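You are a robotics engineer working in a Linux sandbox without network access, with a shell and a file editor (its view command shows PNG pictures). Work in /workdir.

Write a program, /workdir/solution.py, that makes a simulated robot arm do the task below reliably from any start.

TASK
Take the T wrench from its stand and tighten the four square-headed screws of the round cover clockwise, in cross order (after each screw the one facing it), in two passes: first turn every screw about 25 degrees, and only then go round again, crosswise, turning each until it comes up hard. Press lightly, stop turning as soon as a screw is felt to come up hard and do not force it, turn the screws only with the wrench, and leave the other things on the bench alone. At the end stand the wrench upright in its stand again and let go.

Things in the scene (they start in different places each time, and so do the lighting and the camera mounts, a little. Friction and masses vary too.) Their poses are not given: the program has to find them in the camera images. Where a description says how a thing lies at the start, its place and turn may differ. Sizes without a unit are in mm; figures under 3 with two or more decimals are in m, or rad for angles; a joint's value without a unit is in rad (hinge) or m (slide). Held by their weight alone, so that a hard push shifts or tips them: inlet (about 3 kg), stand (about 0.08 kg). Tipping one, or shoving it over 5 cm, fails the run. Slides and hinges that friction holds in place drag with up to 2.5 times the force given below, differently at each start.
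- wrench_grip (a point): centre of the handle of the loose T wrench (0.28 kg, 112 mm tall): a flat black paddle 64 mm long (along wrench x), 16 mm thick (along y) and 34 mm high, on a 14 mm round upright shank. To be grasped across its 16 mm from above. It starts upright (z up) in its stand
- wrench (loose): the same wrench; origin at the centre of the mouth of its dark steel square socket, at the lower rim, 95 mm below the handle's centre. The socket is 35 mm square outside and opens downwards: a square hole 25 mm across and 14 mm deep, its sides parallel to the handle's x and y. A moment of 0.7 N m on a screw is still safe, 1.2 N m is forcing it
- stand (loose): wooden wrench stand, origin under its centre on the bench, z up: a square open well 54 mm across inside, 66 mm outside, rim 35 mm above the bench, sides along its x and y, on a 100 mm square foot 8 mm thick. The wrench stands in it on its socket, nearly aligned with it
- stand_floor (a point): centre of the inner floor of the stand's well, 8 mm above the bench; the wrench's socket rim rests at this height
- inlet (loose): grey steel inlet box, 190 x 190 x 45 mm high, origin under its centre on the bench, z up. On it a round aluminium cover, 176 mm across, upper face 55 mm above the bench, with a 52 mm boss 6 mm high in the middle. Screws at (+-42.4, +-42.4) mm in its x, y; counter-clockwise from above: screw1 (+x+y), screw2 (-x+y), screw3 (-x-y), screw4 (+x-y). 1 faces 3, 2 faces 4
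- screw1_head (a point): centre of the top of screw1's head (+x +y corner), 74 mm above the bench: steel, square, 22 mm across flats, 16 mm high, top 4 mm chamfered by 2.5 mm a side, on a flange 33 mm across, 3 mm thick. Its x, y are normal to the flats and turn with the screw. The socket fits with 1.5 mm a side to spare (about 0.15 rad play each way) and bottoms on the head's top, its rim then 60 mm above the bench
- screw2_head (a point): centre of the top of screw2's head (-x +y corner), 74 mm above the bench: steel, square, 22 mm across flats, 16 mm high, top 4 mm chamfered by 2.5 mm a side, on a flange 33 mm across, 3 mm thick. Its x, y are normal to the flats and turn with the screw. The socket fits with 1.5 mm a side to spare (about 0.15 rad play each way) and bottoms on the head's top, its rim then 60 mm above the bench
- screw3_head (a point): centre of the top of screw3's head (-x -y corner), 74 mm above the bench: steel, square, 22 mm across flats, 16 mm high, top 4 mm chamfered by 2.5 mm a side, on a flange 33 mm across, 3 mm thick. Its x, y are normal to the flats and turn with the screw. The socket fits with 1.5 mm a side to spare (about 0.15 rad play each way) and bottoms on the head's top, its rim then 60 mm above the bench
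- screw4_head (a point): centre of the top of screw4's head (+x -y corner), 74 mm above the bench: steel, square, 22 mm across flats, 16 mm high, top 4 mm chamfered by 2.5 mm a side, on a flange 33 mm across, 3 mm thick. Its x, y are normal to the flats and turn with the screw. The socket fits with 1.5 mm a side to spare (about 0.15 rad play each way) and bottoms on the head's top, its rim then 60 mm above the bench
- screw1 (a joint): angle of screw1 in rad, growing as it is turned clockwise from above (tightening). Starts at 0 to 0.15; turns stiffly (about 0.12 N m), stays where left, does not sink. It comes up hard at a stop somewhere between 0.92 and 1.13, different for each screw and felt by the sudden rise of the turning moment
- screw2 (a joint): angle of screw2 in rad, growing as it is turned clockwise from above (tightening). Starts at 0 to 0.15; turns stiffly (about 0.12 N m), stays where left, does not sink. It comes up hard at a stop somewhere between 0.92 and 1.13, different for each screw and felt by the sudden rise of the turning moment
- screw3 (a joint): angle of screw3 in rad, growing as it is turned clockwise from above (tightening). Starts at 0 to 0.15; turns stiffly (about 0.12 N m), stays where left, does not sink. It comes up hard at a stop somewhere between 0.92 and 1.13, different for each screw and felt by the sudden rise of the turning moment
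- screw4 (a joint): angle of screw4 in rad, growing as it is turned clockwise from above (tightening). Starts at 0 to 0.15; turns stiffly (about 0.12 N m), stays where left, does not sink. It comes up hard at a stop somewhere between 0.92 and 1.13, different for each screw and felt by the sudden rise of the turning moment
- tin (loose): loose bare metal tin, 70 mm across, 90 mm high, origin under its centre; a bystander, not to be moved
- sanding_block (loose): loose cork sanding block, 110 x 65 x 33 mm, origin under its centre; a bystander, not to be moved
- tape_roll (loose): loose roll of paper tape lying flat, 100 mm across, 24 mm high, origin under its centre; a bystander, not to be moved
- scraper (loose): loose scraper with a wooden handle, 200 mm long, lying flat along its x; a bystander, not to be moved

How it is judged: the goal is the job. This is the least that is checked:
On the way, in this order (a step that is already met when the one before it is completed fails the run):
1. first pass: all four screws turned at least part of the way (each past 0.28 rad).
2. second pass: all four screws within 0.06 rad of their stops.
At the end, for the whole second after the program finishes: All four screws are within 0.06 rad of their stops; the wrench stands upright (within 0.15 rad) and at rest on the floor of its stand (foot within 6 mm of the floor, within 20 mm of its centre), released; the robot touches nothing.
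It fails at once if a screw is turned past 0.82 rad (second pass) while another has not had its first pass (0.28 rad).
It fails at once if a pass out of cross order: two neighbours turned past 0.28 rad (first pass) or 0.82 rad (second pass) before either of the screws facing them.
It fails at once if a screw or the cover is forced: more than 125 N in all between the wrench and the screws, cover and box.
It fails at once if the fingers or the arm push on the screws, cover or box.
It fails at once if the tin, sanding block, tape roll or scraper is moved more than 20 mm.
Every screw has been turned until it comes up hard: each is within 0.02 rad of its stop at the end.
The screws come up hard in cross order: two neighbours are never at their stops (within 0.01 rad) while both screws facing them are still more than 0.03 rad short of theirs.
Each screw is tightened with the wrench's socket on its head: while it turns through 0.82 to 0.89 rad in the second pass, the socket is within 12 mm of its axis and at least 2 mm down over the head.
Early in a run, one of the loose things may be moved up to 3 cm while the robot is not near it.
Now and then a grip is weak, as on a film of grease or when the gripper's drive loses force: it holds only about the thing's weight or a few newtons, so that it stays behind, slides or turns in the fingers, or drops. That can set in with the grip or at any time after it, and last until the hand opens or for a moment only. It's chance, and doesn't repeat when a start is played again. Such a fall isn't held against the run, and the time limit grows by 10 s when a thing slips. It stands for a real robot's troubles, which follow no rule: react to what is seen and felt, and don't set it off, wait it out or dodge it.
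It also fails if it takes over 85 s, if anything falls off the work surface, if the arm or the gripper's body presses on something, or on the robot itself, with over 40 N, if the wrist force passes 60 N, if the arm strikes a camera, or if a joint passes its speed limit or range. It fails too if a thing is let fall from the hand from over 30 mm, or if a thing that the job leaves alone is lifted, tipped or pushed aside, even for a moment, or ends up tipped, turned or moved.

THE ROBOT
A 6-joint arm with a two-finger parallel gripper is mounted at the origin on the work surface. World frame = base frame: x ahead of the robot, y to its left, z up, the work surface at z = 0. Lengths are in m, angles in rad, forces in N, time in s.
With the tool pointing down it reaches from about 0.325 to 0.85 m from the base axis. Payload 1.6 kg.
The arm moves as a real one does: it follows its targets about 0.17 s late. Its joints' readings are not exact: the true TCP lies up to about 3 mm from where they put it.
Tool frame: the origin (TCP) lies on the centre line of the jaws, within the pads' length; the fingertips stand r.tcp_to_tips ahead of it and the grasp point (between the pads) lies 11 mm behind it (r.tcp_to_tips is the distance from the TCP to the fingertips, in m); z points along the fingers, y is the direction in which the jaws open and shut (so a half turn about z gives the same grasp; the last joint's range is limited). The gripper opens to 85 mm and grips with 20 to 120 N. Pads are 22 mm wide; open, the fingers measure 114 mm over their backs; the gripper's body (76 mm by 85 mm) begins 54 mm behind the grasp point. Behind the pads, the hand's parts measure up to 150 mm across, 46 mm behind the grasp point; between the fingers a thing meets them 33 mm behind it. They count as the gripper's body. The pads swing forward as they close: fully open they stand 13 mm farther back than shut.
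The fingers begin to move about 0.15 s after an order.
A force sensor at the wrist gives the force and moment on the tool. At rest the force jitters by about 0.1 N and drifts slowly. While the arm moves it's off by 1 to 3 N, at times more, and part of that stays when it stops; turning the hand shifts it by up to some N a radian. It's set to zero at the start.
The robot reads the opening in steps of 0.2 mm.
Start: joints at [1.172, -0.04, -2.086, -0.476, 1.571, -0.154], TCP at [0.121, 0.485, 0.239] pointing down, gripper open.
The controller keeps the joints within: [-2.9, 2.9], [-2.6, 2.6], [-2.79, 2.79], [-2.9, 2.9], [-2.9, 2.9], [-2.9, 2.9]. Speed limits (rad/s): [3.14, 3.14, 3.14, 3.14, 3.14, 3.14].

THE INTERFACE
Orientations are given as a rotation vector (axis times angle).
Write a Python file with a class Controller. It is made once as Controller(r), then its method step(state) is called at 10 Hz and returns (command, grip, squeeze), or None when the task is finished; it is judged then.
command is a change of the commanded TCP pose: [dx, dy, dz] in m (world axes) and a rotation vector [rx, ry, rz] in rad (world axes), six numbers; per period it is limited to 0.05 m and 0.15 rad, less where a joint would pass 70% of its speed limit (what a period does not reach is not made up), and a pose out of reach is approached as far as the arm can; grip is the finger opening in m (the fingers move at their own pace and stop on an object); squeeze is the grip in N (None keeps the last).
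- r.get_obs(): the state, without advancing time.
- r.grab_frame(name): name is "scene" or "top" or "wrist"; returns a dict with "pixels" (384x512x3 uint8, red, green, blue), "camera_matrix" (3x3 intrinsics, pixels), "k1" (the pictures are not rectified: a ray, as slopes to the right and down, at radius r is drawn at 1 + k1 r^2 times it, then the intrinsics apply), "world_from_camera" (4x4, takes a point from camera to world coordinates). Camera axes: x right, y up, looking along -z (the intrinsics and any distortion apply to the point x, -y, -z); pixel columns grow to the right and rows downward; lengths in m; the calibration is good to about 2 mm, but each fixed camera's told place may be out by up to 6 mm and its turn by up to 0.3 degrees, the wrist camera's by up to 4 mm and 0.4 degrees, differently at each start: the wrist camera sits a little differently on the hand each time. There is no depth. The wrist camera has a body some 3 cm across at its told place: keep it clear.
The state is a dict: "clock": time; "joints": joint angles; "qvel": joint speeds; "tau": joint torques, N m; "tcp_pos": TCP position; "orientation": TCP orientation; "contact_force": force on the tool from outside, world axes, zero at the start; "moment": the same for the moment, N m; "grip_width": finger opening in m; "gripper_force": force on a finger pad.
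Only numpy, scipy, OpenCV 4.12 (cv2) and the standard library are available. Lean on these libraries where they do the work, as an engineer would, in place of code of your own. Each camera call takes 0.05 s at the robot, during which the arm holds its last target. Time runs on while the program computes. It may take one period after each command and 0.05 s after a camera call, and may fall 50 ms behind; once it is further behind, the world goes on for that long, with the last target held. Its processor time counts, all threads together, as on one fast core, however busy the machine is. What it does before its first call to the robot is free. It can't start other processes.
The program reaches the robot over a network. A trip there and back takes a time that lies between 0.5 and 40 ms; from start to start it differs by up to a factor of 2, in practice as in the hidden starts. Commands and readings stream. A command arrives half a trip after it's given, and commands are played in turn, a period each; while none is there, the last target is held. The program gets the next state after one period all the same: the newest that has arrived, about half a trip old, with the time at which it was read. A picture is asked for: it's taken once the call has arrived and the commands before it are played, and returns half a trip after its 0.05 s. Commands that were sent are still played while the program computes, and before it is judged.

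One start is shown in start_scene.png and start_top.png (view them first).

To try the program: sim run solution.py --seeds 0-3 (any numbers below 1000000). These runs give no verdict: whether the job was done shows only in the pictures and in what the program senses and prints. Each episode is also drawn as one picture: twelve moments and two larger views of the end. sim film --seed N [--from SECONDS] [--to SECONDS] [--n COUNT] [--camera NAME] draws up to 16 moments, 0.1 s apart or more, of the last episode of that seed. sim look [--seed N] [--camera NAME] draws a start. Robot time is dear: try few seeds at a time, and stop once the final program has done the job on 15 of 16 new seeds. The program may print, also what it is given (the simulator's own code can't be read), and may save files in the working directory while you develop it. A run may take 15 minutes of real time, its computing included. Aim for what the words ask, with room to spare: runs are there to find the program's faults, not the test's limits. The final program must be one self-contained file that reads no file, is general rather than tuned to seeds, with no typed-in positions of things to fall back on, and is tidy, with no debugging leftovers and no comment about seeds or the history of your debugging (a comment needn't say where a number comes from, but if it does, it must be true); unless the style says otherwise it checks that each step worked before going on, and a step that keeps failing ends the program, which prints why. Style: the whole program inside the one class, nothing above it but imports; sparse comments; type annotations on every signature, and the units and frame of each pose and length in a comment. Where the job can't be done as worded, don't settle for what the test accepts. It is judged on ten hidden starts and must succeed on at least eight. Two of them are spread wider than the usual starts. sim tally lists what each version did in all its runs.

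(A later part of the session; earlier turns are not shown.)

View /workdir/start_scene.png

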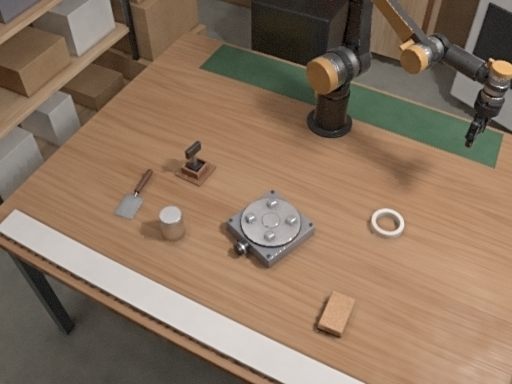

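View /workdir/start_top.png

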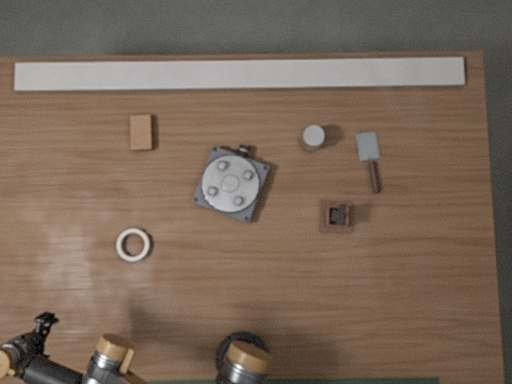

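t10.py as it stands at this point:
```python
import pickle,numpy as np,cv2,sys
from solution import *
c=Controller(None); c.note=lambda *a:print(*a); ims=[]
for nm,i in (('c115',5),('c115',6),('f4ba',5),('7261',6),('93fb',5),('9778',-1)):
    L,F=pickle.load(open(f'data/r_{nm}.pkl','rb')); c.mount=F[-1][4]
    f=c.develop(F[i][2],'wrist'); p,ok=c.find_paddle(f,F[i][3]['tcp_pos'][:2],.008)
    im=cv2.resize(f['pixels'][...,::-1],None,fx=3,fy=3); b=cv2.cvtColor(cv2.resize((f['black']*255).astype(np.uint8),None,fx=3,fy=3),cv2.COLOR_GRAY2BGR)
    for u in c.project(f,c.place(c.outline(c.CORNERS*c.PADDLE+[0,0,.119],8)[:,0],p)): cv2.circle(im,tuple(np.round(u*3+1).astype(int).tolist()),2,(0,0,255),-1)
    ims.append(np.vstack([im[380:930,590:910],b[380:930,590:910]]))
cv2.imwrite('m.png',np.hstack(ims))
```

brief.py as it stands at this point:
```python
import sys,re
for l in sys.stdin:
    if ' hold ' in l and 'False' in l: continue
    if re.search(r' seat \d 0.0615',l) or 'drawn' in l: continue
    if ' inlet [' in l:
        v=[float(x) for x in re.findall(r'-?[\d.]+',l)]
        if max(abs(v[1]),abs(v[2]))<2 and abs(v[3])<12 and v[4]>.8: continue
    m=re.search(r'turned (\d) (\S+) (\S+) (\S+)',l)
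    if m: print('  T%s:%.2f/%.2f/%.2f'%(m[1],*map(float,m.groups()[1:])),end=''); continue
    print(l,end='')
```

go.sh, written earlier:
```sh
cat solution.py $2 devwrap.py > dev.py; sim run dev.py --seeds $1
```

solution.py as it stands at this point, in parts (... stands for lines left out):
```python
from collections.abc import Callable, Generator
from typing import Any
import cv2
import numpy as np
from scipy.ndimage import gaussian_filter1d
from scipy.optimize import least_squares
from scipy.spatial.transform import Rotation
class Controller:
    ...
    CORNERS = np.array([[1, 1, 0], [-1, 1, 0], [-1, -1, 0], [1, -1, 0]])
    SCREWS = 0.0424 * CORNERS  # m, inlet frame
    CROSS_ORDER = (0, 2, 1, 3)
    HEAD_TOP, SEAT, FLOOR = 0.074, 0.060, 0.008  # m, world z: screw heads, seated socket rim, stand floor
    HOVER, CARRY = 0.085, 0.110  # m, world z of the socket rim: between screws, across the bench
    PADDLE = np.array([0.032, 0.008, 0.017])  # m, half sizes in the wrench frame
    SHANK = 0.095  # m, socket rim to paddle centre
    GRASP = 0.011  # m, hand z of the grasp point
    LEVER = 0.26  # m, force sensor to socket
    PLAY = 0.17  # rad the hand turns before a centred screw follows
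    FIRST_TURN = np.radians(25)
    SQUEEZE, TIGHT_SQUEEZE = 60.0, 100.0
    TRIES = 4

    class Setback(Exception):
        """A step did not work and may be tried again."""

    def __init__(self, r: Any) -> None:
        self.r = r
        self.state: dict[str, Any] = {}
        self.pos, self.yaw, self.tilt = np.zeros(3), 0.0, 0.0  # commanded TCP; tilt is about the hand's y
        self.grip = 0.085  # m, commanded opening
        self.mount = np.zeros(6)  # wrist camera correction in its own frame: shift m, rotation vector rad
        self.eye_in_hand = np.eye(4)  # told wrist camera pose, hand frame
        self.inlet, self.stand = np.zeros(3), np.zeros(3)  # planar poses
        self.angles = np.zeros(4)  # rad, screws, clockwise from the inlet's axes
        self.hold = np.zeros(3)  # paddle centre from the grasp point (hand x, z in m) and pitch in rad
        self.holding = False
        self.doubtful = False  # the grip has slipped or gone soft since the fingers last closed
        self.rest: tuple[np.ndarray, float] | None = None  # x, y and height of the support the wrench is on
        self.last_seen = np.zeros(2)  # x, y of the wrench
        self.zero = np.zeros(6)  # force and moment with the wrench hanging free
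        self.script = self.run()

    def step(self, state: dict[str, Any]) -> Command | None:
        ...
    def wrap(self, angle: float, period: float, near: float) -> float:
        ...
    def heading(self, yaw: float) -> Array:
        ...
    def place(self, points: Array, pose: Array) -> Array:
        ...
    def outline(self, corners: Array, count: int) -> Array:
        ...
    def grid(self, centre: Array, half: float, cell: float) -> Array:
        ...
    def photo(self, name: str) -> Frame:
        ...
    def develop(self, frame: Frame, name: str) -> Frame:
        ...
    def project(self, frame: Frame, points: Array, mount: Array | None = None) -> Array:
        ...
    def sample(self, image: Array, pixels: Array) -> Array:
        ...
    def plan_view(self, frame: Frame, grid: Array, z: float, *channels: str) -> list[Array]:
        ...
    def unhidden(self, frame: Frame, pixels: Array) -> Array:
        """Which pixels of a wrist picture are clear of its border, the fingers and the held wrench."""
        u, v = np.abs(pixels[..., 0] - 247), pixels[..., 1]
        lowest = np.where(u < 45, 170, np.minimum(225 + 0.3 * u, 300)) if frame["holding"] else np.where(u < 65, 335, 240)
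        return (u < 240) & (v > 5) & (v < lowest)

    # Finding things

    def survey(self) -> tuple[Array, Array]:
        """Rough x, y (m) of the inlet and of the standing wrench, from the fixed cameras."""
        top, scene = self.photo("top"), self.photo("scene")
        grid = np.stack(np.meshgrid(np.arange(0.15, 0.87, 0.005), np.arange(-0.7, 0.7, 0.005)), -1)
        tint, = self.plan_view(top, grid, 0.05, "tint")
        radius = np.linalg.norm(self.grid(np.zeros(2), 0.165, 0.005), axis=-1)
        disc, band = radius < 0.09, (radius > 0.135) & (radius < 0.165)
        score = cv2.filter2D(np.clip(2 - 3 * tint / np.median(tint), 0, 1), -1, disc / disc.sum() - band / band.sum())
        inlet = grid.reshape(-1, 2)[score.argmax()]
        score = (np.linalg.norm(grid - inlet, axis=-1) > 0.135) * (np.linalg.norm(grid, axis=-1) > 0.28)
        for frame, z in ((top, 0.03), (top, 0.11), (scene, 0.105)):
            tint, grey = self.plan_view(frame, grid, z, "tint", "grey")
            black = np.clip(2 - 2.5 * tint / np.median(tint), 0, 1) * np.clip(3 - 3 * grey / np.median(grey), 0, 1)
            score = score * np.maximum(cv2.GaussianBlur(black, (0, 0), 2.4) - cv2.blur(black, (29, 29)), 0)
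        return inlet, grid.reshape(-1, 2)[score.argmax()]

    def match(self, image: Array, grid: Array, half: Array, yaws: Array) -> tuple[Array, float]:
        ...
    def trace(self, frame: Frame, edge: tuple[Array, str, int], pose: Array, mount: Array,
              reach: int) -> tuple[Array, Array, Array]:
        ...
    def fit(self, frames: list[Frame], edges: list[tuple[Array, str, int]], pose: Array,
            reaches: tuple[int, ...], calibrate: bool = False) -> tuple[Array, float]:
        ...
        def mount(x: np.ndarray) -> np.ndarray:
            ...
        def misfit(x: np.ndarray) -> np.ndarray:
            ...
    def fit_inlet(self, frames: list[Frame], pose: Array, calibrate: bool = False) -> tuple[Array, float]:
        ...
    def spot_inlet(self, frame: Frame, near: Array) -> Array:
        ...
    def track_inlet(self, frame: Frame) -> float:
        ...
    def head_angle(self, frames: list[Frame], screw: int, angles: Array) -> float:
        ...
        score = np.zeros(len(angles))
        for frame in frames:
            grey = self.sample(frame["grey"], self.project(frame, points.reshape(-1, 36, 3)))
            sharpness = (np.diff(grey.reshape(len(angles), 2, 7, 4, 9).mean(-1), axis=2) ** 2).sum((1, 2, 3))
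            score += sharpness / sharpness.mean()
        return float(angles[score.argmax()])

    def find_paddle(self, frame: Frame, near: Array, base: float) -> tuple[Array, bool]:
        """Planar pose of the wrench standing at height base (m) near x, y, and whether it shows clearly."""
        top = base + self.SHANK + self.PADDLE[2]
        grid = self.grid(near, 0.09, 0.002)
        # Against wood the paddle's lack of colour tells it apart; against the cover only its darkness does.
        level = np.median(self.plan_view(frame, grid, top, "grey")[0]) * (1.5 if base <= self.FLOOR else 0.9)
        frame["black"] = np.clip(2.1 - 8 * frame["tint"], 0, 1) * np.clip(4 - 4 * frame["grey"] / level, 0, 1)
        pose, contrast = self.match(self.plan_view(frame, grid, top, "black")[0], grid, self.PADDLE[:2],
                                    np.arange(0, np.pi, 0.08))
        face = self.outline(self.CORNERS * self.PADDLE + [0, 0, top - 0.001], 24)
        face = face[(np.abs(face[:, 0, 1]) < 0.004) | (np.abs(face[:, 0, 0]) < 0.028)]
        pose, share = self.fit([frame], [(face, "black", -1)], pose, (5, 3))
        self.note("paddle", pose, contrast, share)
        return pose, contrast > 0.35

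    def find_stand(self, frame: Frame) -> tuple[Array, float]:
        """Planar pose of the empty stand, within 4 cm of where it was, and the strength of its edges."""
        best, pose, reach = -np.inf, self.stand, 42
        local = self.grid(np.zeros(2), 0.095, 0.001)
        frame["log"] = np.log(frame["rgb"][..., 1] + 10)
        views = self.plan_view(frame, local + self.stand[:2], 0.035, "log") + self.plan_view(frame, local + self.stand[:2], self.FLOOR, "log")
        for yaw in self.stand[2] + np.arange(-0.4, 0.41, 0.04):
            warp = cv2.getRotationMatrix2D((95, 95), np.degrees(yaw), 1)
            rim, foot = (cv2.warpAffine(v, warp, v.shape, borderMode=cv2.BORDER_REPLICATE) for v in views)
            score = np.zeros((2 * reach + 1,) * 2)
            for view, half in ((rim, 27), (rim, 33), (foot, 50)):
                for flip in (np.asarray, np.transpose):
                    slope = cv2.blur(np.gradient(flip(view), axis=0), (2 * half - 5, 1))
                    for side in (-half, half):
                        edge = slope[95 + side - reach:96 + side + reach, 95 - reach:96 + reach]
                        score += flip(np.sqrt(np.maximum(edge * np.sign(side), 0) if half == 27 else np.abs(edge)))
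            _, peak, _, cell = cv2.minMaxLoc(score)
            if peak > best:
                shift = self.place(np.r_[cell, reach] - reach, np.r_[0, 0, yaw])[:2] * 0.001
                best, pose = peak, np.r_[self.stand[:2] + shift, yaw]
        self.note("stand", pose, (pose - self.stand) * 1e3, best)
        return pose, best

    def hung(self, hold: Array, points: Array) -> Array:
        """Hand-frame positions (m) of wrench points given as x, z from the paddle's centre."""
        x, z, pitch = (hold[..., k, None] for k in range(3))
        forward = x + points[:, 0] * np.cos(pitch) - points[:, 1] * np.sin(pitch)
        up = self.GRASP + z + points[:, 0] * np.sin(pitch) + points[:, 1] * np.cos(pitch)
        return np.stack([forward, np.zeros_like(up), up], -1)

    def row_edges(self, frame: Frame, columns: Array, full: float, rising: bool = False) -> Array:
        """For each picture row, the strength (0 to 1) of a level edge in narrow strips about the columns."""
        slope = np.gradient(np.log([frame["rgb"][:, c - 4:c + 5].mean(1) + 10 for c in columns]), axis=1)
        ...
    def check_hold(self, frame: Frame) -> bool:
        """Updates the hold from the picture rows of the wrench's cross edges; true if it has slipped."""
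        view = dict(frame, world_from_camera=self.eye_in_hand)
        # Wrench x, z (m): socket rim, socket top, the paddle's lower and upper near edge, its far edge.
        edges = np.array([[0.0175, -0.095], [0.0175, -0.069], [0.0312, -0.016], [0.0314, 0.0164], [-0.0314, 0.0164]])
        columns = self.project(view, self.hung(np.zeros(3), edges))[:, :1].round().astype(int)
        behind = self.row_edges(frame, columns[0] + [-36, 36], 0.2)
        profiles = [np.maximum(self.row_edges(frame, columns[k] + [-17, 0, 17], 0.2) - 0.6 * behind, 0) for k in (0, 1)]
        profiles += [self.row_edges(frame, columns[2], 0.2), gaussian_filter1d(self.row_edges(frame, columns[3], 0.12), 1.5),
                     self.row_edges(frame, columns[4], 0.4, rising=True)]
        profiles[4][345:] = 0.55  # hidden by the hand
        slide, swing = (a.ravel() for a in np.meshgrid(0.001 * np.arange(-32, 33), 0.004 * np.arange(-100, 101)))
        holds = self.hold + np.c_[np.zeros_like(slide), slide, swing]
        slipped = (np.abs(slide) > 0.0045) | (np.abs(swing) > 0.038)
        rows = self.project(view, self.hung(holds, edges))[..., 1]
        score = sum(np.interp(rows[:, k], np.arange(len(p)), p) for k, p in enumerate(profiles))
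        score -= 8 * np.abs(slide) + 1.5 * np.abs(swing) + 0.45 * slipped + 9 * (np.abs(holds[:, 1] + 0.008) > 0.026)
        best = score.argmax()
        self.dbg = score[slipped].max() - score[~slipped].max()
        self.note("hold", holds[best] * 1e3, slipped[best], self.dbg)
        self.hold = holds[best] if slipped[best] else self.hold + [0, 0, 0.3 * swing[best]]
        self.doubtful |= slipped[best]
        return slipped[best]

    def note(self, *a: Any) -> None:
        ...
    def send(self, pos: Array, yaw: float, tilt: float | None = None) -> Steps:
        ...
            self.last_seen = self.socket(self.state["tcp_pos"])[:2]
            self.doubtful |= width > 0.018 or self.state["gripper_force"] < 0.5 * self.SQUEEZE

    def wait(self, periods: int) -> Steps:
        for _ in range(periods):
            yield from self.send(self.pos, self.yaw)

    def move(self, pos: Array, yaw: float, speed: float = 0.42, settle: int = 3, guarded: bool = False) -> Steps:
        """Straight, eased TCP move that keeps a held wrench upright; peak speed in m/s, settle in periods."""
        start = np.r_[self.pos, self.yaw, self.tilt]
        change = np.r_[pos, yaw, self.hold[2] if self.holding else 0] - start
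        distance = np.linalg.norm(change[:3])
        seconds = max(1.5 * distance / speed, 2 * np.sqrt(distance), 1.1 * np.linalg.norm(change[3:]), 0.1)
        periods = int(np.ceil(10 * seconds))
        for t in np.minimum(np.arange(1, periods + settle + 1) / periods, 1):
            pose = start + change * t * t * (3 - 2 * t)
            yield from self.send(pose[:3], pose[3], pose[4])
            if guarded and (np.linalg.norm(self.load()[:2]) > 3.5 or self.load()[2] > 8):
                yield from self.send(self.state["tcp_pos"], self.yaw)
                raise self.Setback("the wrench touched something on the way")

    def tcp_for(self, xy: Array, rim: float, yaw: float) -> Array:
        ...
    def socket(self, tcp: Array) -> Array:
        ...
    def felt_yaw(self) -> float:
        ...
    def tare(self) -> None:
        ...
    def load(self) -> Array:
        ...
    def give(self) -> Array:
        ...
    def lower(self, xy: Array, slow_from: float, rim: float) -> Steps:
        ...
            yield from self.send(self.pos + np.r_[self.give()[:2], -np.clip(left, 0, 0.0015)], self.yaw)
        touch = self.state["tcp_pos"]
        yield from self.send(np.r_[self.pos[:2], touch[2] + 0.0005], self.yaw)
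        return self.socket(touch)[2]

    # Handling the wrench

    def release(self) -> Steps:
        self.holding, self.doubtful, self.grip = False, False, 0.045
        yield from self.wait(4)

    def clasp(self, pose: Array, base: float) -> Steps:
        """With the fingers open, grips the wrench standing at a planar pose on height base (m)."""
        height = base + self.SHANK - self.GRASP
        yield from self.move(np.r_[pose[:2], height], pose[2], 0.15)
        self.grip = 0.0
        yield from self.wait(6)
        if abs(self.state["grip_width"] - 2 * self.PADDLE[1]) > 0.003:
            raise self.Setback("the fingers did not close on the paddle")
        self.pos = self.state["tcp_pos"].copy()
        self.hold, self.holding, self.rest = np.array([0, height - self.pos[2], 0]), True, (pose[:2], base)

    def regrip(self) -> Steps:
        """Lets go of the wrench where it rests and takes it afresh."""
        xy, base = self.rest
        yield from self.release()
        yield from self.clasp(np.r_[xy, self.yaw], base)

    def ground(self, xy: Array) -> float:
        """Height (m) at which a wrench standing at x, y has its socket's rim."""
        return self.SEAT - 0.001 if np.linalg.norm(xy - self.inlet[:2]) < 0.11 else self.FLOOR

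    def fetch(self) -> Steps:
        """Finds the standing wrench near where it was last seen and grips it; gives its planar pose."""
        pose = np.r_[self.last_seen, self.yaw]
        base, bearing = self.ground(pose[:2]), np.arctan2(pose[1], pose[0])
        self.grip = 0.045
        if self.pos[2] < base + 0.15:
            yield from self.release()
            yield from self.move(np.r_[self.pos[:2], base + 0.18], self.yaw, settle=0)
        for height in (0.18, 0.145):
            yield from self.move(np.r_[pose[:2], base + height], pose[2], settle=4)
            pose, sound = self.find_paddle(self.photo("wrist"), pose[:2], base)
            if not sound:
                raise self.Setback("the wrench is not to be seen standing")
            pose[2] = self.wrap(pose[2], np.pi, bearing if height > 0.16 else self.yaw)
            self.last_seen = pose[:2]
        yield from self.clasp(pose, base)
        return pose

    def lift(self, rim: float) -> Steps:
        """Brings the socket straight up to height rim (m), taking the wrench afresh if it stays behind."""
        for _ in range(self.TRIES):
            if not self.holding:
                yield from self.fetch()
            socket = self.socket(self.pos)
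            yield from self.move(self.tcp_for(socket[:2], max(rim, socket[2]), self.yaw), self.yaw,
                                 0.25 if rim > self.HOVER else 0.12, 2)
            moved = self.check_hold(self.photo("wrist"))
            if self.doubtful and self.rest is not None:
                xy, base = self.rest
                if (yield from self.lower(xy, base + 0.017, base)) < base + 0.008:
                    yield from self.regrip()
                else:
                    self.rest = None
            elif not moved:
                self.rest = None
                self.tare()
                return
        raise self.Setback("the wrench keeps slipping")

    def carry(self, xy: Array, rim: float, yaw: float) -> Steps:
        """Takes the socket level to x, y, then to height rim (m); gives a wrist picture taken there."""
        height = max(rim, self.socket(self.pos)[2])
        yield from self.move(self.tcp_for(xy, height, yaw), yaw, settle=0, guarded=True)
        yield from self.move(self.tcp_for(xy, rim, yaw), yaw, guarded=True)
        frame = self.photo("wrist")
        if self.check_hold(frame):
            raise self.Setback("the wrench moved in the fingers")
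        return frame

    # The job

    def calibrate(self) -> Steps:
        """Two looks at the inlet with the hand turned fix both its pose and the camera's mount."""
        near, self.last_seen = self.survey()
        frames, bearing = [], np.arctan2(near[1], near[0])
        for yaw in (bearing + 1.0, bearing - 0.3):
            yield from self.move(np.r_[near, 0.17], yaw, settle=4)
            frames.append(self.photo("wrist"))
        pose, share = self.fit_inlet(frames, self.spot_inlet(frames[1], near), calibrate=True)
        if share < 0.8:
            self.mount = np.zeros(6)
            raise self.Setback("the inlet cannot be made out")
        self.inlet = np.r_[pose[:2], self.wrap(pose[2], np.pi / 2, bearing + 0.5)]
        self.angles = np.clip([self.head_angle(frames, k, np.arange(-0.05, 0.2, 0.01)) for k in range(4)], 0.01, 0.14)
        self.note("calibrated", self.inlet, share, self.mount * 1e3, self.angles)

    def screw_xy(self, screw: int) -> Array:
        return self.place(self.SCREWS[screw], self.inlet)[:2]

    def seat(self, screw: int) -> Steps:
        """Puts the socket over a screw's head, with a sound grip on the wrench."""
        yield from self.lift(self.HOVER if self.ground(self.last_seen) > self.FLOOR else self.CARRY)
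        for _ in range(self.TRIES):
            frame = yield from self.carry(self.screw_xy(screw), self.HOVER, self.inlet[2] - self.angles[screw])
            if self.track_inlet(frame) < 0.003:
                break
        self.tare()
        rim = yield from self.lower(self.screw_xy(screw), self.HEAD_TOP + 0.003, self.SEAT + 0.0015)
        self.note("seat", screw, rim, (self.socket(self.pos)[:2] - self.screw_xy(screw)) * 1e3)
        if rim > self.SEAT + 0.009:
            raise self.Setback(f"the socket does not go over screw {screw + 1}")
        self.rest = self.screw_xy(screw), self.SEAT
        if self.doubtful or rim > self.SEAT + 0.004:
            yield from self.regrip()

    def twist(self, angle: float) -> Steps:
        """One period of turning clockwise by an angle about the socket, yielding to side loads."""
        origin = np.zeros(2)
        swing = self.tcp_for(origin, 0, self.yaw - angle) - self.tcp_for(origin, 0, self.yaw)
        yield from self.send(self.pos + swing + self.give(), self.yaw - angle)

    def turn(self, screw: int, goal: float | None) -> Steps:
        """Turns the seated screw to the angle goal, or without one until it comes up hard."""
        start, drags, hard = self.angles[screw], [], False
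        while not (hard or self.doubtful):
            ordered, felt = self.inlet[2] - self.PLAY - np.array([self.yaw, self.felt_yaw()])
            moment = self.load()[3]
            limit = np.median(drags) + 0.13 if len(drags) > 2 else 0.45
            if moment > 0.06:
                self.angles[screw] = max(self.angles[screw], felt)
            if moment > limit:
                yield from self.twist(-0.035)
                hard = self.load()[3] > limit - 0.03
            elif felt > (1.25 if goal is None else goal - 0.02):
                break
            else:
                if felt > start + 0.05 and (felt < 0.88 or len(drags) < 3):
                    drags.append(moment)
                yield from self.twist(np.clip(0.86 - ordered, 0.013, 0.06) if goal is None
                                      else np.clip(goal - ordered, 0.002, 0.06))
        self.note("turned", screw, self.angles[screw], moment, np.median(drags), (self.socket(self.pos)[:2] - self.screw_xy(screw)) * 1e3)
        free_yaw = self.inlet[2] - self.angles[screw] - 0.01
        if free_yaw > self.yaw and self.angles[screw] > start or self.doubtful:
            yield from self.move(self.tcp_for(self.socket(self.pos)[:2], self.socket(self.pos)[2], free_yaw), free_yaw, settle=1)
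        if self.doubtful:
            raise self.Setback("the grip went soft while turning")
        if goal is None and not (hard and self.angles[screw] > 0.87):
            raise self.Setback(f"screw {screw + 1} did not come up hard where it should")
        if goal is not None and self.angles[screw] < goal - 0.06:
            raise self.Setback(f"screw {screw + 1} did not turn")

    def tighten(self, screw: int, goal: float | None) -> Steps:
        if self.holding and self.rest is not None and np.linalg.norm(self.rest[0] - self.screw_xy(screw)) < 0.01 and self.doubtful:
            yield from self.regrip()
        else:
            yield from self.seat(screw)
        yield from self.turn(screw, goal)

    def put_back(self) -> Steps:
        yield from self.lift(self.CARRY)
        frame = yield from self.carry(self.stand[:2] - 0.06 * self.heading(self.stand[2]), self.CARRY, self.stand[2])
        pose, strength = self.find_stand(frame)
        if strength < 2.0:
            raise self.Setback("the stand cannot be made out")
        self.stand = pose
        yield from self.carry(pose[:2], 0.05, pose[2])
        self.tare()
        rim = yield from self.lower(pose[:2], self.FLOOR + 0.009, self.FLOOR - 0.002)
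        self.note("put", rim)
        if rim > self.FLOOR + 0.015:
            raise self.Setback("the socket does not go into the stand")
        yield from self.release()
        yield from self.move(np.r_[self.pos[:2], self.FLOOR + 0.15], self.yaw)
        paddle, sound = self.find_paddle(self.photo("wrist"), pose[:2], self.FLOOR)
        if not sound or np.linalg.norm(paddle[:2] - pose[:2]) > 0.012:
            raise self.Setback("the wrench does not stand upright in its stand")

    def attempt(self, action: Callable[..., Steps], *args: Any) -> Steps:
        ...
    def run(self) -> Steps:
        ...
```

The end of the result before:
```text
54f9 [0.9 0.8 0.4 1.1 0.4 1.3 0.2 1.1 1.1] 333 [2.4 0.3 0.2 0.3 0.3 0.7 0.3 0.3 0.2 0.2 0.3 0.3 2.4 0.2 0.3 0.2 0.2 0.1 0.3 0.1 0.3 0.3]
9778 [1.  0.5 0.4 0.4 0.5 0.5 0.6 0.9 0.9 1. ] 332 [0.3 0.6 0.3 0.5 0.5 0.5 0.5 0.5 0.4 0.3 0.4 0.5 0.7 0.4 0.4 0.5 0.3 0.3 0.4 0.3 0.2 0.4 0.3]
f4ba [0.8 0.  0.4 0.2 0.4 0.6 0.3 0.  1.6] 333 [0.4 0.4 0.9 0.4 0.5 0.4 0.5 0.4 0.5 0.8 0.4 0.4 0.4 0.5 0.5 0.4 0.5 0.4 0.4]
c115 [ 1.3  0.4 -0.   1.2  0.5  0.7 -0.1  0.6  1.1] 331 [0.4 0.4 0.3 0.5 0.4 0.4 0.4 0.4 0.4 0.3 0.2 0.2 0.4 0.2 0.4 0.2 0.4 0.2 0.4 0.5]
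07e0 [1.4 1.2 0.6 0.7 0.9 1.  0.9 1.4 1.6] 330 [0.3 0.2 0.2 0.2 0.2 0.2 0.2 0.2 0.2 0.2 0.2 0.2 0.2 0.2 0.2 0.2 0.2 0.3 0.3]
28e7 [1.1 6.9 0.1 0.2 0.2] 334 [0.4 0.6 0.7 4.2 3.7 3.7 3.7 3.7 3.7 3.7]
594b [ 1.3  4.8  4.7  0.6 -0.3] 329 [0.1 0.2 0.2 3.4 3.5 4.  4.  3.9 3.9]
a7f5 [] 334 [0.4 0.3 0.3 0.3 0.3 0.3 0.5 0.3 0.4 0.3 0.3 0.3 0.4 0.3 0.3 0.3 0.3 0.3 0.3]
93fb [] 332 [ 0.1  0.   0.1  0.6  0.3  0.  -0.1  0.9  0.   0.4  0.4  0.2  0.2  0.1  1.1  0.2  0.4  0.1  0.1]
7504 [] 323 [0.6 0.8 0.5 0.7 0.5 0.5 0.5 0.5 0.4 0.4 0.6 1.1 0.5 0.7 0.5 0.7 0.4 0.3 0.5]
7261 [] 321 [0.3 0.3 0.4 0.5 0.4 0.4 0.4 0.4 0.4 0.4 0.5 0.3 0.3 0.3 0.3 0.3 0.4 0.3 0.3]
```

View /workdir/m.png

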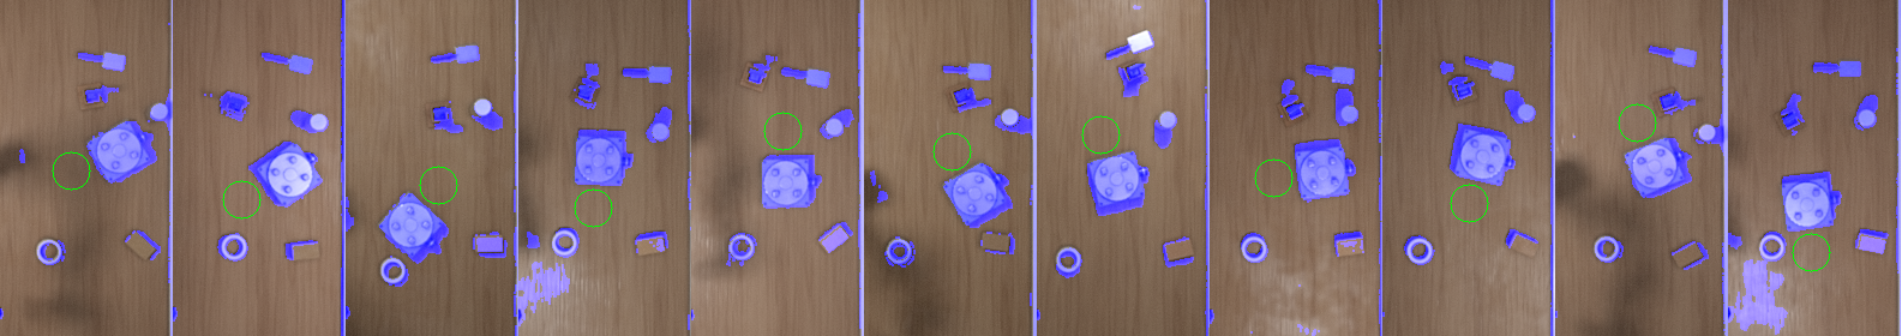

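```bash
cd /workdir; python3 - <<'E'
s=open('solution.py').read()
def rep(a,b):
    global s
    assert s.count(a)==1,a
    s=s.replace(a,b)
def between(a,b,new):
    global s
    i=s.index(a); j=s.index(b,i) if b else len(s)
    s=s[:i]+new+s[j:]
rep("""        self.hold = np.zeros(3)  #""","""        self.drags: list[list[float]] = [[], [], [], []]  # moments felt while each screw ran freely
        self.clear_spot = np.zeros(2)  # x, y of bare bench near the inlet
        self.hold = np.zeros(3)  #""")
rep("""        self.rest: tuple""","""        self.awry = False  # the wrench hangs too badly to be aimed
        self.rest: tuple""")
between("    def survey","    def match",'''    def survey(self) -> tuple[Array, Array, Array]:
        """Rough x, y (m) of the inlet, the standing wrench and a clear patch of bench, from the fixed cameras."""
        top, scene, cell = self.photo("top"), self.photo("scene"), 0.005
        grid = np.stack(np.meshgrid(np.arange(0.15, 0.87, cell), np.arange(-0.7, 0.7, cell)), -1)
        cells, reach = grid.reshape(-1, 2), np.linalg.norm(grid, axis=-1)

        tint, = self.plan_view(top, grid, 0.05, "tint")
        radius = np.linalg.norm(self.grid(np.zeros(2), 0.165, cell), axis=-1)
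        disc, band = radius < 0.09, (radius > 0.135) & (radius < 0.165)
        greyness = np.clip(2 - 3 * tint / np.median(tint), 0, 1)
        inlet = cells[cv2.filter2D(greyness, -1, disc / disc.sum() - band / band.sum()).argmax()]
        from_inlet = np.linalg.norm(grid - inlet, axis=-1)

        score = (from_inlet > 0.135) * (reach > 0.28)
        for frame, z in ((top, 0.03), (top, 0.11), (scene, 0.105)):
            tint, grey = self.plan_view(frame, grid, z, "tint", "grey")
            black = np.clip(2 - 2.5 * tint / np.median(tint), 0, 1) * np.clip(3 - 3 * grey / np.median(grey), 0, 1)
            score = score * np.maximum(cv2.GaussianBlur(black, (0, 0), 2.4) - cv2.blur(black, (29, 29)), 0)

        tint, grey = self.plan_view(top, grid, 0.0, "tint", "grey")
        bare = (np.abs(grey / (cv2.medianBlur(grey.astype(np.uint8), 31) + 0.5) - 1) < 0.15) & (tint > 0.2)
        bare = cv2.morphologyEx(bare.astype(np.uint8), cv2.MORPH_CLOSE, np.ones((2, 2), np.uint8))
        room = np.minimum(cell * cv2.distanceTransform(bare, cv2.DIST_L2, 5), 0.12)
        return inlet, cells[score.argmax()], cells[(room - 0.15 * from_inlet - (np.abs(reach - 0.55) > 0.17)).argmax()]

''')
between("    def find_paddle","    def hung",'''    def find_paddle(self, frame: Frame, near: Array, base: float) -> tuple[Array, bool]:
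        """Planar pose of the wrench standing at height base (m) near x, y, and whether it shows clearly."""
        top = base + self.SHANK + self.PADDLE[2]
        grid = self.grid(near, 0.105, 0.002)
        pixels = self.project(frame, np.dstack([grid, np.full(grid.shape[:2], top)]))
        # Against wood the paddle's lack of colour tells it apart; against the cover only its darkness does.
        level = np.median(self.sample(frame["grey"], pixels)) * (1.5 if base <= self.FLOOR else 1.0)
        frame["black"] = np.clip(2.1 - 8 * frame["tint"], 0, 1) * np.clip(4 - 4 * frame["grey"] / level, 0, 1)
        view = self.sample(frame["black"], pixels) * self.unhidden(frame, pixels)
        pose, contrast = self.match(view, grid, self.PADDLE[:2], np.arange(0, np.pi, 0.08))
        # Nearer the camera the long sides are seen against the dark socket, so those parts are left out.
        face = self.outline(self.CORNERS * self.PADDLE + [0, 0, top - 0.001], 30)
        towards = np.sign((frame["world_from_camera"][:2, 3] - pose[:2]) @ self.heading(pose[2]))
        x, y = face[:, 0, 0], face[:, 0, 1]
        face = face[(np.abs(y) < 0.003) | ((np.abs(x) < 0.029) & (x * towards < 0.008))]
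        pose, share = self.fit([frame], [(face, "black", -1)], pose, (5, 3))
        self.note("paddle", pose, contrast, share)
        return pose, contrast > 0.4

    def find_stand(self, frame: Frame) -> tuple[Array, float]:
        """Planar pose of the empty stand, within 4 cm of where it was, and the strength of its edges."""
        best, pose, middle, reach = -np.inf, self.stand, 95, 42  # plan view cells of 1 mm
        grid = self.grid(self.stand, 0.001 * middle, 0.001)
        views = [np.log(self.plan_view(frame, grid, z, "grey")[0] + 10) for z in (0.035, self.FLOOR)]
        for yaw in self.stand[2] + np.arange(-0.4, 0.41, 0.04):
            warp = cv2.getRotationMatrix2D((middle, middle), np.degrees(yaw), 1)
            rim, foot = (cv2.warpAffine(view, warp, view.shape, borderMode=cv2.BORDER_REPLICATE) for view in views)
            score = np.zeros((2 * reach + 1, 2 * reach + 1))
            for view, half, dark_inside in ((rim, 27, True), (rim, 33, False), (foot, 50, False)):
                for flip in (np.asarray, np.transpose):
                    slope = cv2.blur(np.gradient(flip(view), axis=0), (2 * half - 5, 1))
                    for side in (-1, 1):
                        row = middle + side * half
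                        edge = side * slope[row - reach:row + reach + 1, middle - reach:middle + reach + 1]
                        score += flip(np.sqrt(np.maximum(edge, 0) if dark_inside else np.abs(edge)))
            _, peak, _, cell = cv2.minMaxLoc(score)
            if peak > best:
                shift = 0.001 * (np.r_[cell, reach] - reach)
                best, pose = peak, np.r_[self.place(shift, np.r_[self.stand[:2], yaw])[:2], yaw]
        self.note("stand", pose, (pose - self.stand) * 1e3, best)
        return pose, best

''')
rep("""        best = score.argmax()
""","""        # Wood showing where the paddle's far half should be means that it hangs low.
        u, v = self.project(view, self.hung(np.zeros(3), np.array([[-0.017, 0.016]]))[0]).round().astype(int)
        if frame["tint"][v - 2:v + 3, u - 4:u + 5].mean() > 0.22:
            score -= 9 * (rows[:, 4] > v + 3)
        best = score.argmax()
""")
rep("""        self.doubtful |= slipped[best]
""","""        self.doubtful |= slipped[best]
        self.awry |= self.hold[1] < -0.018 or abs(self.hold[2]) > 0.15
""")
rep("""            if guarded and (np.linalg.norm(self.load()[:2]) > 3.5 or self.load()[2] > 8):
                yield from self.send(self.state["tcp_pos"], self.yaw)
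                raise""","""            if guarded and (np.linalg.norm(self.load()[:2]) > 3.5 or self.load()[2] > (2.3 if level else 6)):
                yield from self.move(self.state["tcp_pos"], self.felt_yaw(), settle=1)
                raise""")
rep("""        periods = int(np.ceil(10 * seconds))
""","""        periods = int(np.ceil(10 * seconds))
        level = abs(change[2]) < 0.004  # on a level path even the loss of the wrench's weight can be felt
""")
rep("self.holding, self.doubtful, self.grip = False, False, 0.045","self.holding, self.doubtful, self.awry, self.grip = False, False, False, self.GAP")
rep("    TRIES = 4\n","    OPEN, GAP = 0.085, 0.045  # m, finger openings: for looking, for passing the paddle\n    TRIES = 4\n")
rep("self.grip = 0.085  #","self.grip = self.OPEN  #")
rep("""        height = base + self.SHANK - self.GRASP
""","""        height, self.grip = base + self.SHANK - self.GRASP, self.GAP
""")
between("    def ground","    # The job",'''    def ground(self, xy: Array) -> float:
        """Height (m) at which a wrench standing at x, y has its socket's rim."""
        if np.linalg.norm(xy - self.inlet[:2]) < 0.11:
            return self.SEAT
        return self.FLOOR if np.linalg.norm(xy - self.stand[:2]) < 0.06 else 0.0

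    def back_off(self, base: float) -> Steps:
        """Lets go and rises clear of a wrench standing on height base (m)."""
        yield from self.release()
        yield from self.move(np.r_[self.pos[:2], base + 0.15], self.yaw, settle=0)
        self.grip = self.OPEN

    def fetch(self) -> Steps:
        """Finds the standing wrench near where it was last seen and grips it; gives its planar pose."""
        pose = np.r_[self.last_seen, self.yaw]
        base, bearing = self.ground(pose[:2]), np.arctan2(pose[1], pose[0])
        if self.grip != self.OPEN:
            yield from self.back_off(max(base, self.pos[2] - 0.15))
        for height, near_yaw in ((0.18, bearing), (0.145, None)):
            yield from self.move(np.r_[pose[:2], base + height], pose[2], settle=4)
            found, clear = self.find_paddle(self.photo("wrist"), pose[:2], base)
            if not clear or (near_yaw is None and np.linalg.norm(found[:2] - pose[:2]) > 0.008):
                raise self.Setback("the wrench is not to be seen standing")
            pose = np.r_[found[:2], self.wrap(found[2], np.pi, self.yaw if near_yaw is None else near_yaw)]
            self.last_seen = pose[:2]
        yield from self.clasp(pose, base)
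        return pose

    def stand_aside(self) -> Steps:
        """Stands a badly hanging wrench on the bare bench, where it rights itself, and lets go."""
        self.hold = np.array([0, -0.03, 0])
        yield from self.move(np.r_[self.pos[:2], self.tcp_for(self.clear_spot, self.CARRY, 0)[2]], self.yaw, 0.15, 0)
        yield from self.move(self.tcp_for(self.clear_spot, self.CARRY, self.yaw), self.yaw, 0.3, 0)
        yield from self.move(self.tcp_for(self.clear_spot, 0.014, self.yaw), self.yaw, 0.25)
        self.tare()
        yield from self.lower(self.clear_spot, 0.01, -0.04)
        yield from self.back_off(0.0)

    def lift(self, leaving: bool) -> Steps:
        """Brings the wrench straight up to travelling height, taking it afresh if it stays behind."""
        for _ in range(self.TRIES):
            if not self.holding:
                yield from self.fetch()
            socket = self.socket(self.pos)
            high = leaving or self.ground(socket[:2]) < self.SEAT
            rim = max(self.CARRY if high else self.HOVER, socket[2])
            yield from self.move(self.tcp_for(socket[:2], rim, self.yaw), self.yaw, 0.25 if high else 0.12, 2)
            slipped = self.check_hold(self.photo("wrist"))
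            if self.doubtful and self.rest is not None:
                xy, base = self.rest
                self.tare()
                if (yield from self.lower(xy, base + 0.017, base)) < base + 0.008:
                    yield from self.regrip()
                else:
                    self.rest, self.awry = None, True
            elif self.awry:
                yield from self.stand_aside()
            elif not slipped:
                self.rest = None
                self.tare()
                return
        raise self.Setback("the wrench keeps slipping")

    def carry(self, xy: Array, rim: float, yaw: float) -> Steps:
        """Takes the socket level to x, y, then to height rim (m); gives a wrist picture taken there."""
        height = max(rim, self.socket(self.pos)[2])
        speed = 0.42 if height > self.HOVER + 0.01 else 0.18
        yield from self.move(self.tcp_for(xy, height, yaw), yaw, speed, 0, guarded=True)
        yield from self.move(self.tcp_for(xy, rim, yaw), yaw, guarded=True)
        frame = self.photo("wrist")
        if self.check_hold(frame):
            raise self.Setback("the wrench moved in the fingers")
        return frame

''')
rep("""        near, self.last_seen = self.survey()
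""","""        near, self.last_seen, self.clear_spot = self.survey()
        self.stand = np.r_[self.last_seen, 0]
""")
rep("self.lift(self.HOVER if self.ground(self.last_seen) > self.FLOOR else self.CARRY)","self.lift(leaving=False)")
rep("self.lift(self.CARRY)","self.lift(leaving=True)")
rep("""        if rim > self.SEAT + 0.009:
""","""        if rim > self.SEAT + 0.009:
            self.awry, self.doubtful = self.doubtful, True
""")
between("    def turn","    def put_back",'''    def turn(self, screw: int, goal: float | None) -> Steps:
        """Turns the seated screw to the angle goal, or without one until it comes up hard."""
        start, drags, hard = self.angles[screw], self.drags[screw], False
        while not (hard or self.doubtful):
            ordered, felt = self.inlet[2] - self.PLAY - np.array([self.yaw, self.felt_yaw()])
            moment = self.load()[3]
            limit = np.median(drags) + self.RISE if len(drags) > 2 else 0.45
            if moment > 0.06:
                self.angles[screw] = max(self.angles[screw], felt)
            if moment > limit:
                yield from self.twist(-0.035)  # takes back what the lagging arm has not yet turned
                hard = self.load()[3] > limit - 0.03
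            elif felt > (self.LAST_STOP if goal is None else goal - 0.02):
                break
            else:
                if moment > 0.06 and start + 0.05 < felt < self.FIRST_STOP:
                    drags.append(moment)
                yield from self.twist(np.clip(self.FIRST_STOP - ordered, 0.013, 0.06) if goal is None
                                      else np.clip(goal - ordered, 0.002, 0.06))
        self.note("turned", screw, self.angles[screw], self.load()[3], np.median(drags or [0]), (self.socket(self.pos)[:2] - self.screw_xy(screw)) * 1e3)
        socket, free_yaw = self.socket(self.pos), self.inlet[2] - self.angles[screw] - 0.01
        yield from self.move(self.tcp_for(socket[:2], socket[2], free_yaw), free_yaw, settle=1)
        if self.doubtful:
            raise self.Setback("the grip went soft while turning")
        if goal is None and not (hard and self.angles[screw] > self.FIRST_STOP):
            raise self.Setback(f"screw {screw + 1} did not come up hard where it should")
        if goal is not None and self.angles[screw] < goal - 0.06:
            raise self.Setback(f"screw {screw + 1} did not turn")

    def tighten(self, screw: int, goal: float | None) -> Steps:
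        seated = self.holding and self.rest is not None and np.linalg.norm(self.rest[0] - self.screw_xy(screw)) < 0.01
        if seated and self.doubtful and self.socket(self.pos)[2] < self.HEAD_TOP - 0.005:
            yield from self.regrip()
        else:
            yield from self.seat(screw)
        yield from self.turn(screw, goal)

''')
rep("    FIRST_TURN = np.radians(25)\n","    FIRST_TURN = np.radians(25)\n    FIRST_STOP, LAST_STOP = 0.86, 1.27  # rad, the range of the stops with a margin\n    RISE = 0.13  # N m above a screw's running moment that counts as coming up hard\n")
rep("""        yield from self.release()
        yield from self.move(np.r_[self.pos[:2], self.FLOOR + 0.15], self.yaw)
        paddle, sound = self.find_paddle(self.photo("wrist"), pose[:2], self.FLOOR)
        if not sound or""","""        yield from self.back_off(self.FLOOR)
        yield from self.wait(5)
        paddle, clear = self.find_paddle(self.photo("wrist"), pose[:2], self.FLOOR)
        if not clear or""")
open('solution.py','w').write(s)
E
python3 t10.py
(cat faults.py; echo "PLAN=[(14,'carry/move','grease',4,3,.0175)]") > f1.py
bash go.sh 11-12 f1.py > o.txt;  python3 brief.py < o.txt
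```

```text
paddle [ 0.41824088 -0.31888261  0.24088588] 0.6484904885292053 0.9836065573770492
paddle [ 0.41817512 -0.31930085  0.24687378] 0.6502920389175415 0.9811320754716981
paddle [ 0.53230593 -0.22259042  2.90601733] 0.7614352703094482 0.9850746268656716
paddle [ 0.40302085 -0.19833042  2.56131117] 0.7387924194335938 0.9850746268656716
paddle [ 0.48343781 -0.32220161  2.80489082] 0.7542726993560791 0.8656716417910447
paddle [ 0.40585797 -0.26240493  0.30470147] 0.7521343231201172 0.7313432835820896
seed 11: ran (75.08 s)
  peaks (forces smoothed over 0.04 s; joint_speed as a share of its limit): {'wrist_N': 7.92, 'joint_speed': 0.41}
  printed:
    4.8 calibrated [0.6069 0.102  1.0192] 0.9625 [-2.5278  1.2809  4.8935  0.3287  0.0856 -0.0695] [0.13 0.12 0.03 0.04]
    6.8 paddle [ 0.5565 -0.2948  2.7613] 0.7462 0.9403
    7.6 paddle [ 0.5567 -0.2945  2.7739] 0.741 0.9851
  T0:0.56/0.19/0.20    FAULT 16.1833 ['grease', 4, 3, 0.0175]
    17.3 s: the wrench touched something on the way; trying again
    17.6 hold [  0.    -32.659  23.2  ] True 8.5799
    23.4 paddle [ 0.4945 -0.0725  0.6636] 0.7218 0.9851
    24.2 paddle [ 0.4944 -0.0723  0.6706] 0.7201 0.8955
  T2:0.45/0.18/0.18  T1:0.55/0.19/0.19  T3:0.47/0.23/0.23  T0:1.09/0.43/0.20  T2:1.14/0.37/0.18  T1:1.04/0.39/0.19  T3:0.98/0.41/0.23    69.4 stand [ 0.5544 -0.2946 -0.4077] [ -2.2326  -0.1251 -40.    ] 3.528
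    72.2 put 0.0085
    73.7 paddle [ 0.5551 -0.2949  2.7321] 0.7391 0.9701
    All four screws are tight and the wrench is back in its stand.
    LOG data/r_d725.pkl
seed 12: ran (75.76 s)
  peaks (forces smoothed over 0.04 s; joint_speed as a share of its limit): {'wrist_N': 9.86, 'joint_speed': 0.41}
  printed:
    4.6 calibrated [0.4755 0.0337 1.3169] 0.9345 [ 0.1464 -3.2579  0.7963  3.9776 -0.1544 -0.0314] [0.08 0.04 0.03 0.07]
    6.8 paddle [ 0.548  -0.4042  2.7409] 0.7052 0.9394
    7.7 paddle [ 0.5478 -0.4039  2.7158] 0.7026 0.9821
  T0:0.51/0.16/0.16    FAULT 16.4417 ['grease', 4, 3, 0.0175]
    17.6 s: the wrench touched something on the way; trying again
    17.9 hold [  0.     -28.7622  30.4   ] True 8.1731
    23.7 paddle [ 0.4172 -0.1586  0.9867] 0.7298 0.9851
    24.5 paddle [ 0.417  -0.1588  0.9986] 0.7562 0.9851
  T2:0.45/0.27/0.28  T1:0.47/0.21/0.22  T3:0.50/0.20/0.21  T0:1.09/0.38/0.15  T2:1.15/0.44/0.28  T1:1.03/0.39/0.21  T3:0.98/0.42/0.21    70.1 stand [ 0.5452 -0.405  -0.3858] [-2.6056 -1.1003 40.    ] 3.6152
    72.9 put 0.0089
    74.4 paddle [ 0.5463 -0.4067  2.6661] 0.6983 0.7931
    All four screws are tight and the wrench is back in its stand.
    LOG data/r_f005.pkl
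2 run
```

```bash
cd /workdir; python3 - <<'E'
s=open('solution.py').read()
def rep(a,b):
    global s
    assert s.count(a)==1,a
    s=s.replace(a,b)
rep("""settle: int = 3, guarded: bool = False) -> Steps:
        \"\"\"Straight, eased TCP move that keeps a held wrench upright; peak speed in m/s, settle in periods.\"\"\"""",
"""settle: int = 3, guard: float | None = None) -> Steps:
        \"\"\"Straight, eased TCP move that keeps a held wrench upright; peak speed in m/s, settle in periods.

        With a guard it stops at a side load, or at that upward force (N).
        \"\"\"""")
rep("""        level = abs(change[2]) < 0.004  # on a level path even the loss of the wrench's weight can be felt
""","")
rep("""            if guarded and (np.linalg.norm(self.load()[:2]) > 3.5 or self.load()[2] > (2.3 if level else 6)):
""","""            if guard is not None and (np.linalg.norm(self.load()[:2]) > 3.5 or self.load()[2] > guard):
                self.distrust()
""")
rep("            self.awry, self.doubtful = self.doubtful, True\n","            self.distrust()\n")
rep("""    def release(self)""","""    def distrust(self) -> None:
        \"\"\"An unexpected touch puts the grip in doubt; another means the wrench must be stood down.\"\"\"
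        self.awry, self.doubtful = self.doubtful, True

    def release(self)""")
rep("""        speed = 0.42 if height > self.HOVER + 0.01 else 0.18
        yield from self.move(self.tcp_for(xy, height, yaw), yaw, speed, 0, guarded=True)
        yield from self.move(self.tcp_for(xy, rim, yaw), yaw, guarded=True)
""","""        # Over the cover it goes slowly enough to feel the wrench's weight being taken off.
        speed, guard = (0.42, 6.0) if height > self.HOVER + 0.01 else (0.18, 2.3)
        yield from self.move(self.tcp_for(xy, height, yaw), yaw, speed, 0, guard)
        yield from self.move(self.tcp_for(xy, rim, yaw), yaw, guard=6.0)
""")
open('solution.py','w').write(s)
E
(cat faults.py; echo "PLAN=[(0,'lift/move','grease',0,6,.018),(50,'put_back/lift/move','grease',0,7,.018)]") > f1.py
bash go.sh 13 f1.py > o.txt;  python3 brief.py < o.txt
(cat faults.py; echo "PLAN=[(14,'carry/move','grease',3,12,.017)]") > f1.py
bash go.sh 14-15 f1.py > o.txt;  python3 brief.py < o.txt
```

```text
seed 13: ran (74.32 s, 0.06 s of it while the program computed)
  peaks (forces smoothed over 0.04 s; joint_speed as a share of its limit): {'wrist_N': 19.61, 'joint_speed': 0.41}
  printed:
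    4.8 calibrated [0.6167 0.0958 0.9976] 0.9601 [-3.0977 -1.3239  0.9063 -0.5681 -0.1293 -0.1374] [0.09 0.13 0.04 0.01]
    6.7 paddle [ 0.5103 -0.266   2.7602] 0.738 0.8657
    7.6 paddle [ 0.51   -0.266   2.7537] 0.7123 0.9825
    FAULT 9.2333 ['grease', 0, 6, 0.018]
    10.1 hold [  0.     -16.6401 376.    ] True 9.3045
    10.3 s: the wrench left the fingers; trying again
    11.4 paddle [ 0.5093 -0.2646  2.7348] 0.714 0.9661
    12.2 paddle [ 0.509  -0.2644  2.7448] 0.7045 0.9839
  T0:0.52/0.26/0.27  T2:0.46/0.09/0.12  T1:0.55/0.19/0.20  T3:0.44/0.23/0.24  T0:1.10/0.46/0.27  T2:1.14/0.32/0.12  T1:1.04/0.34/0.20  T3:0.99/0.46/0.24    FAULT 60.65 ['grease', 0, 7, 0.018]
    61.4 hold [  0.     -13.0691 123.2   ] True 8.3004
    61.8 s: the wrench left the fingers; trying again
    63.4 paddle [0.6731 0.1083 0.0374] 0.7858 0.9811
    64.2 paddle [0.6729 0.1076 0.0433] 0.7919 0.9811
    68.6 stand [ 0.5063 -0.2685 -0.5079] [  -3.6929   -2.5225 -120.    ] 3.7057
    71.5 put 0.0076
    73.0 paddle [ 0.5078 -0.2696  2.6382] 0.7131 0.9811
    All four screws are tight and the wrench is back in its stand.
    LOG data/r_eb8c.pkl
1 run
seed 14: ran (70.26 s)
  peaks (forces smoothed over 0.04 s; joint_speed as a share of its limit): {'wrist_N': 9.63, 'joint_speed': 0.54}
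  printed:
    4.9 calibrated [0.6362 0.0924 0.1844] 0.9722 [-1.0919  0.6037  2.6486 -1.9829  0.025   1.9172] [0.02 0.14 0.01 0.01]
    6.6 paddle [ 0.4798 -0.1997  0.0288] 0.7093 0.9848
    7.4 paddle [ 0.48   -0.1997 -0.0031] 0.7569 0.8909
  T0:0.45/0.24/0.25    FAULT 15.6833 ['grease', 3, 12, 0.017]
    16.7 s: the wrench touched something on the way; trying again
    17.0 hold [   0.      -23.7202 -299.2   ] True 9.55
    17.7 s: the wrench left the fingers; trying again
    18.9 paddle [0.6435 0.106  2.999 ] 0.7707 0.9104
    19.7 paddle [0.644  0.1058 3.0078] 0.7558 1.0
  T2:0.43/0.19/0.20  T1:0.56/0.26/0.26  T3:0.44/0.28/0.29  T0:1.01/0.43/0.24  T2:1.05/0.41/0.20  T1:1.11/0.47/0.26  T3:1.16/0.50/0.28    64.7 stand [ 0.479  -0.1999  0.1969] [ -0.9807  -0.1956 200.    ] 3.437
    67.4 put 0.006
    68.9 paddle [ 0.4808 -0.202   0.2196] 0.6921 0.7917
    All four screws are tight and the wrench is back in its stand.
    LOG data/r_07db.pkl
seed 15: ran (77.13 s)
  peaks (forces smoothed over 0.04 s; joint_speed as a share of its limit): {'wrist_N': 11.0, 'joint_speed': 0.41}
  printed:
    4.4 calibrated [0.5292 0.1919 0.952 ] 0.9641 [ 0.7088 -0.6628  1.1087  0.0683 -9.5367 -0.3732] [0.09 0.03 0.11 0.04]
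    6.9 paddle [ 0.4309 -0.3513 -0.051 ] 0.7424 0.9655
    7.7 paddle [ 0.4311 -0.3515 -0.0666] 0.7729 0.8814
  T0:0.51/0.29/0.30    FAULT 16.675 ['grease', 3, 12, 0.017]
    17.9 s: the wrench touched something on the way; trying again
    18.2 hold [  0.     -26.6923  17.2   ] True 8.6018
    24.0 paddle [0.4196 0.0116 0.6322] 0.7316 0.9851
    24.8 paddle [0.42   0.0115 0.5988] 0.6382 0.9815
  T2:0.54/0.23/0.24  T1:0.45/0.27/0.27  T3:0.47/0.16/0.19  T0:1.13/0.55/0.29  T2:1.17/0.47/0.24  T1:1.06/0.47/0.28  T3:0.99/0.40/0.19    71.5 stand [ 0.4296 -0.3543 -0.1866] [  -1.5392   -2.7624 -120.    ] 3.3961
    74.3 put 0.0085
    75.8 paddle [ 0.431  -0.356   2.9933] 0.7244 0.6111
    All four screws are tight and the wrench is back in its stand.
    LOG data/r_1d98.pkl
2 run
```

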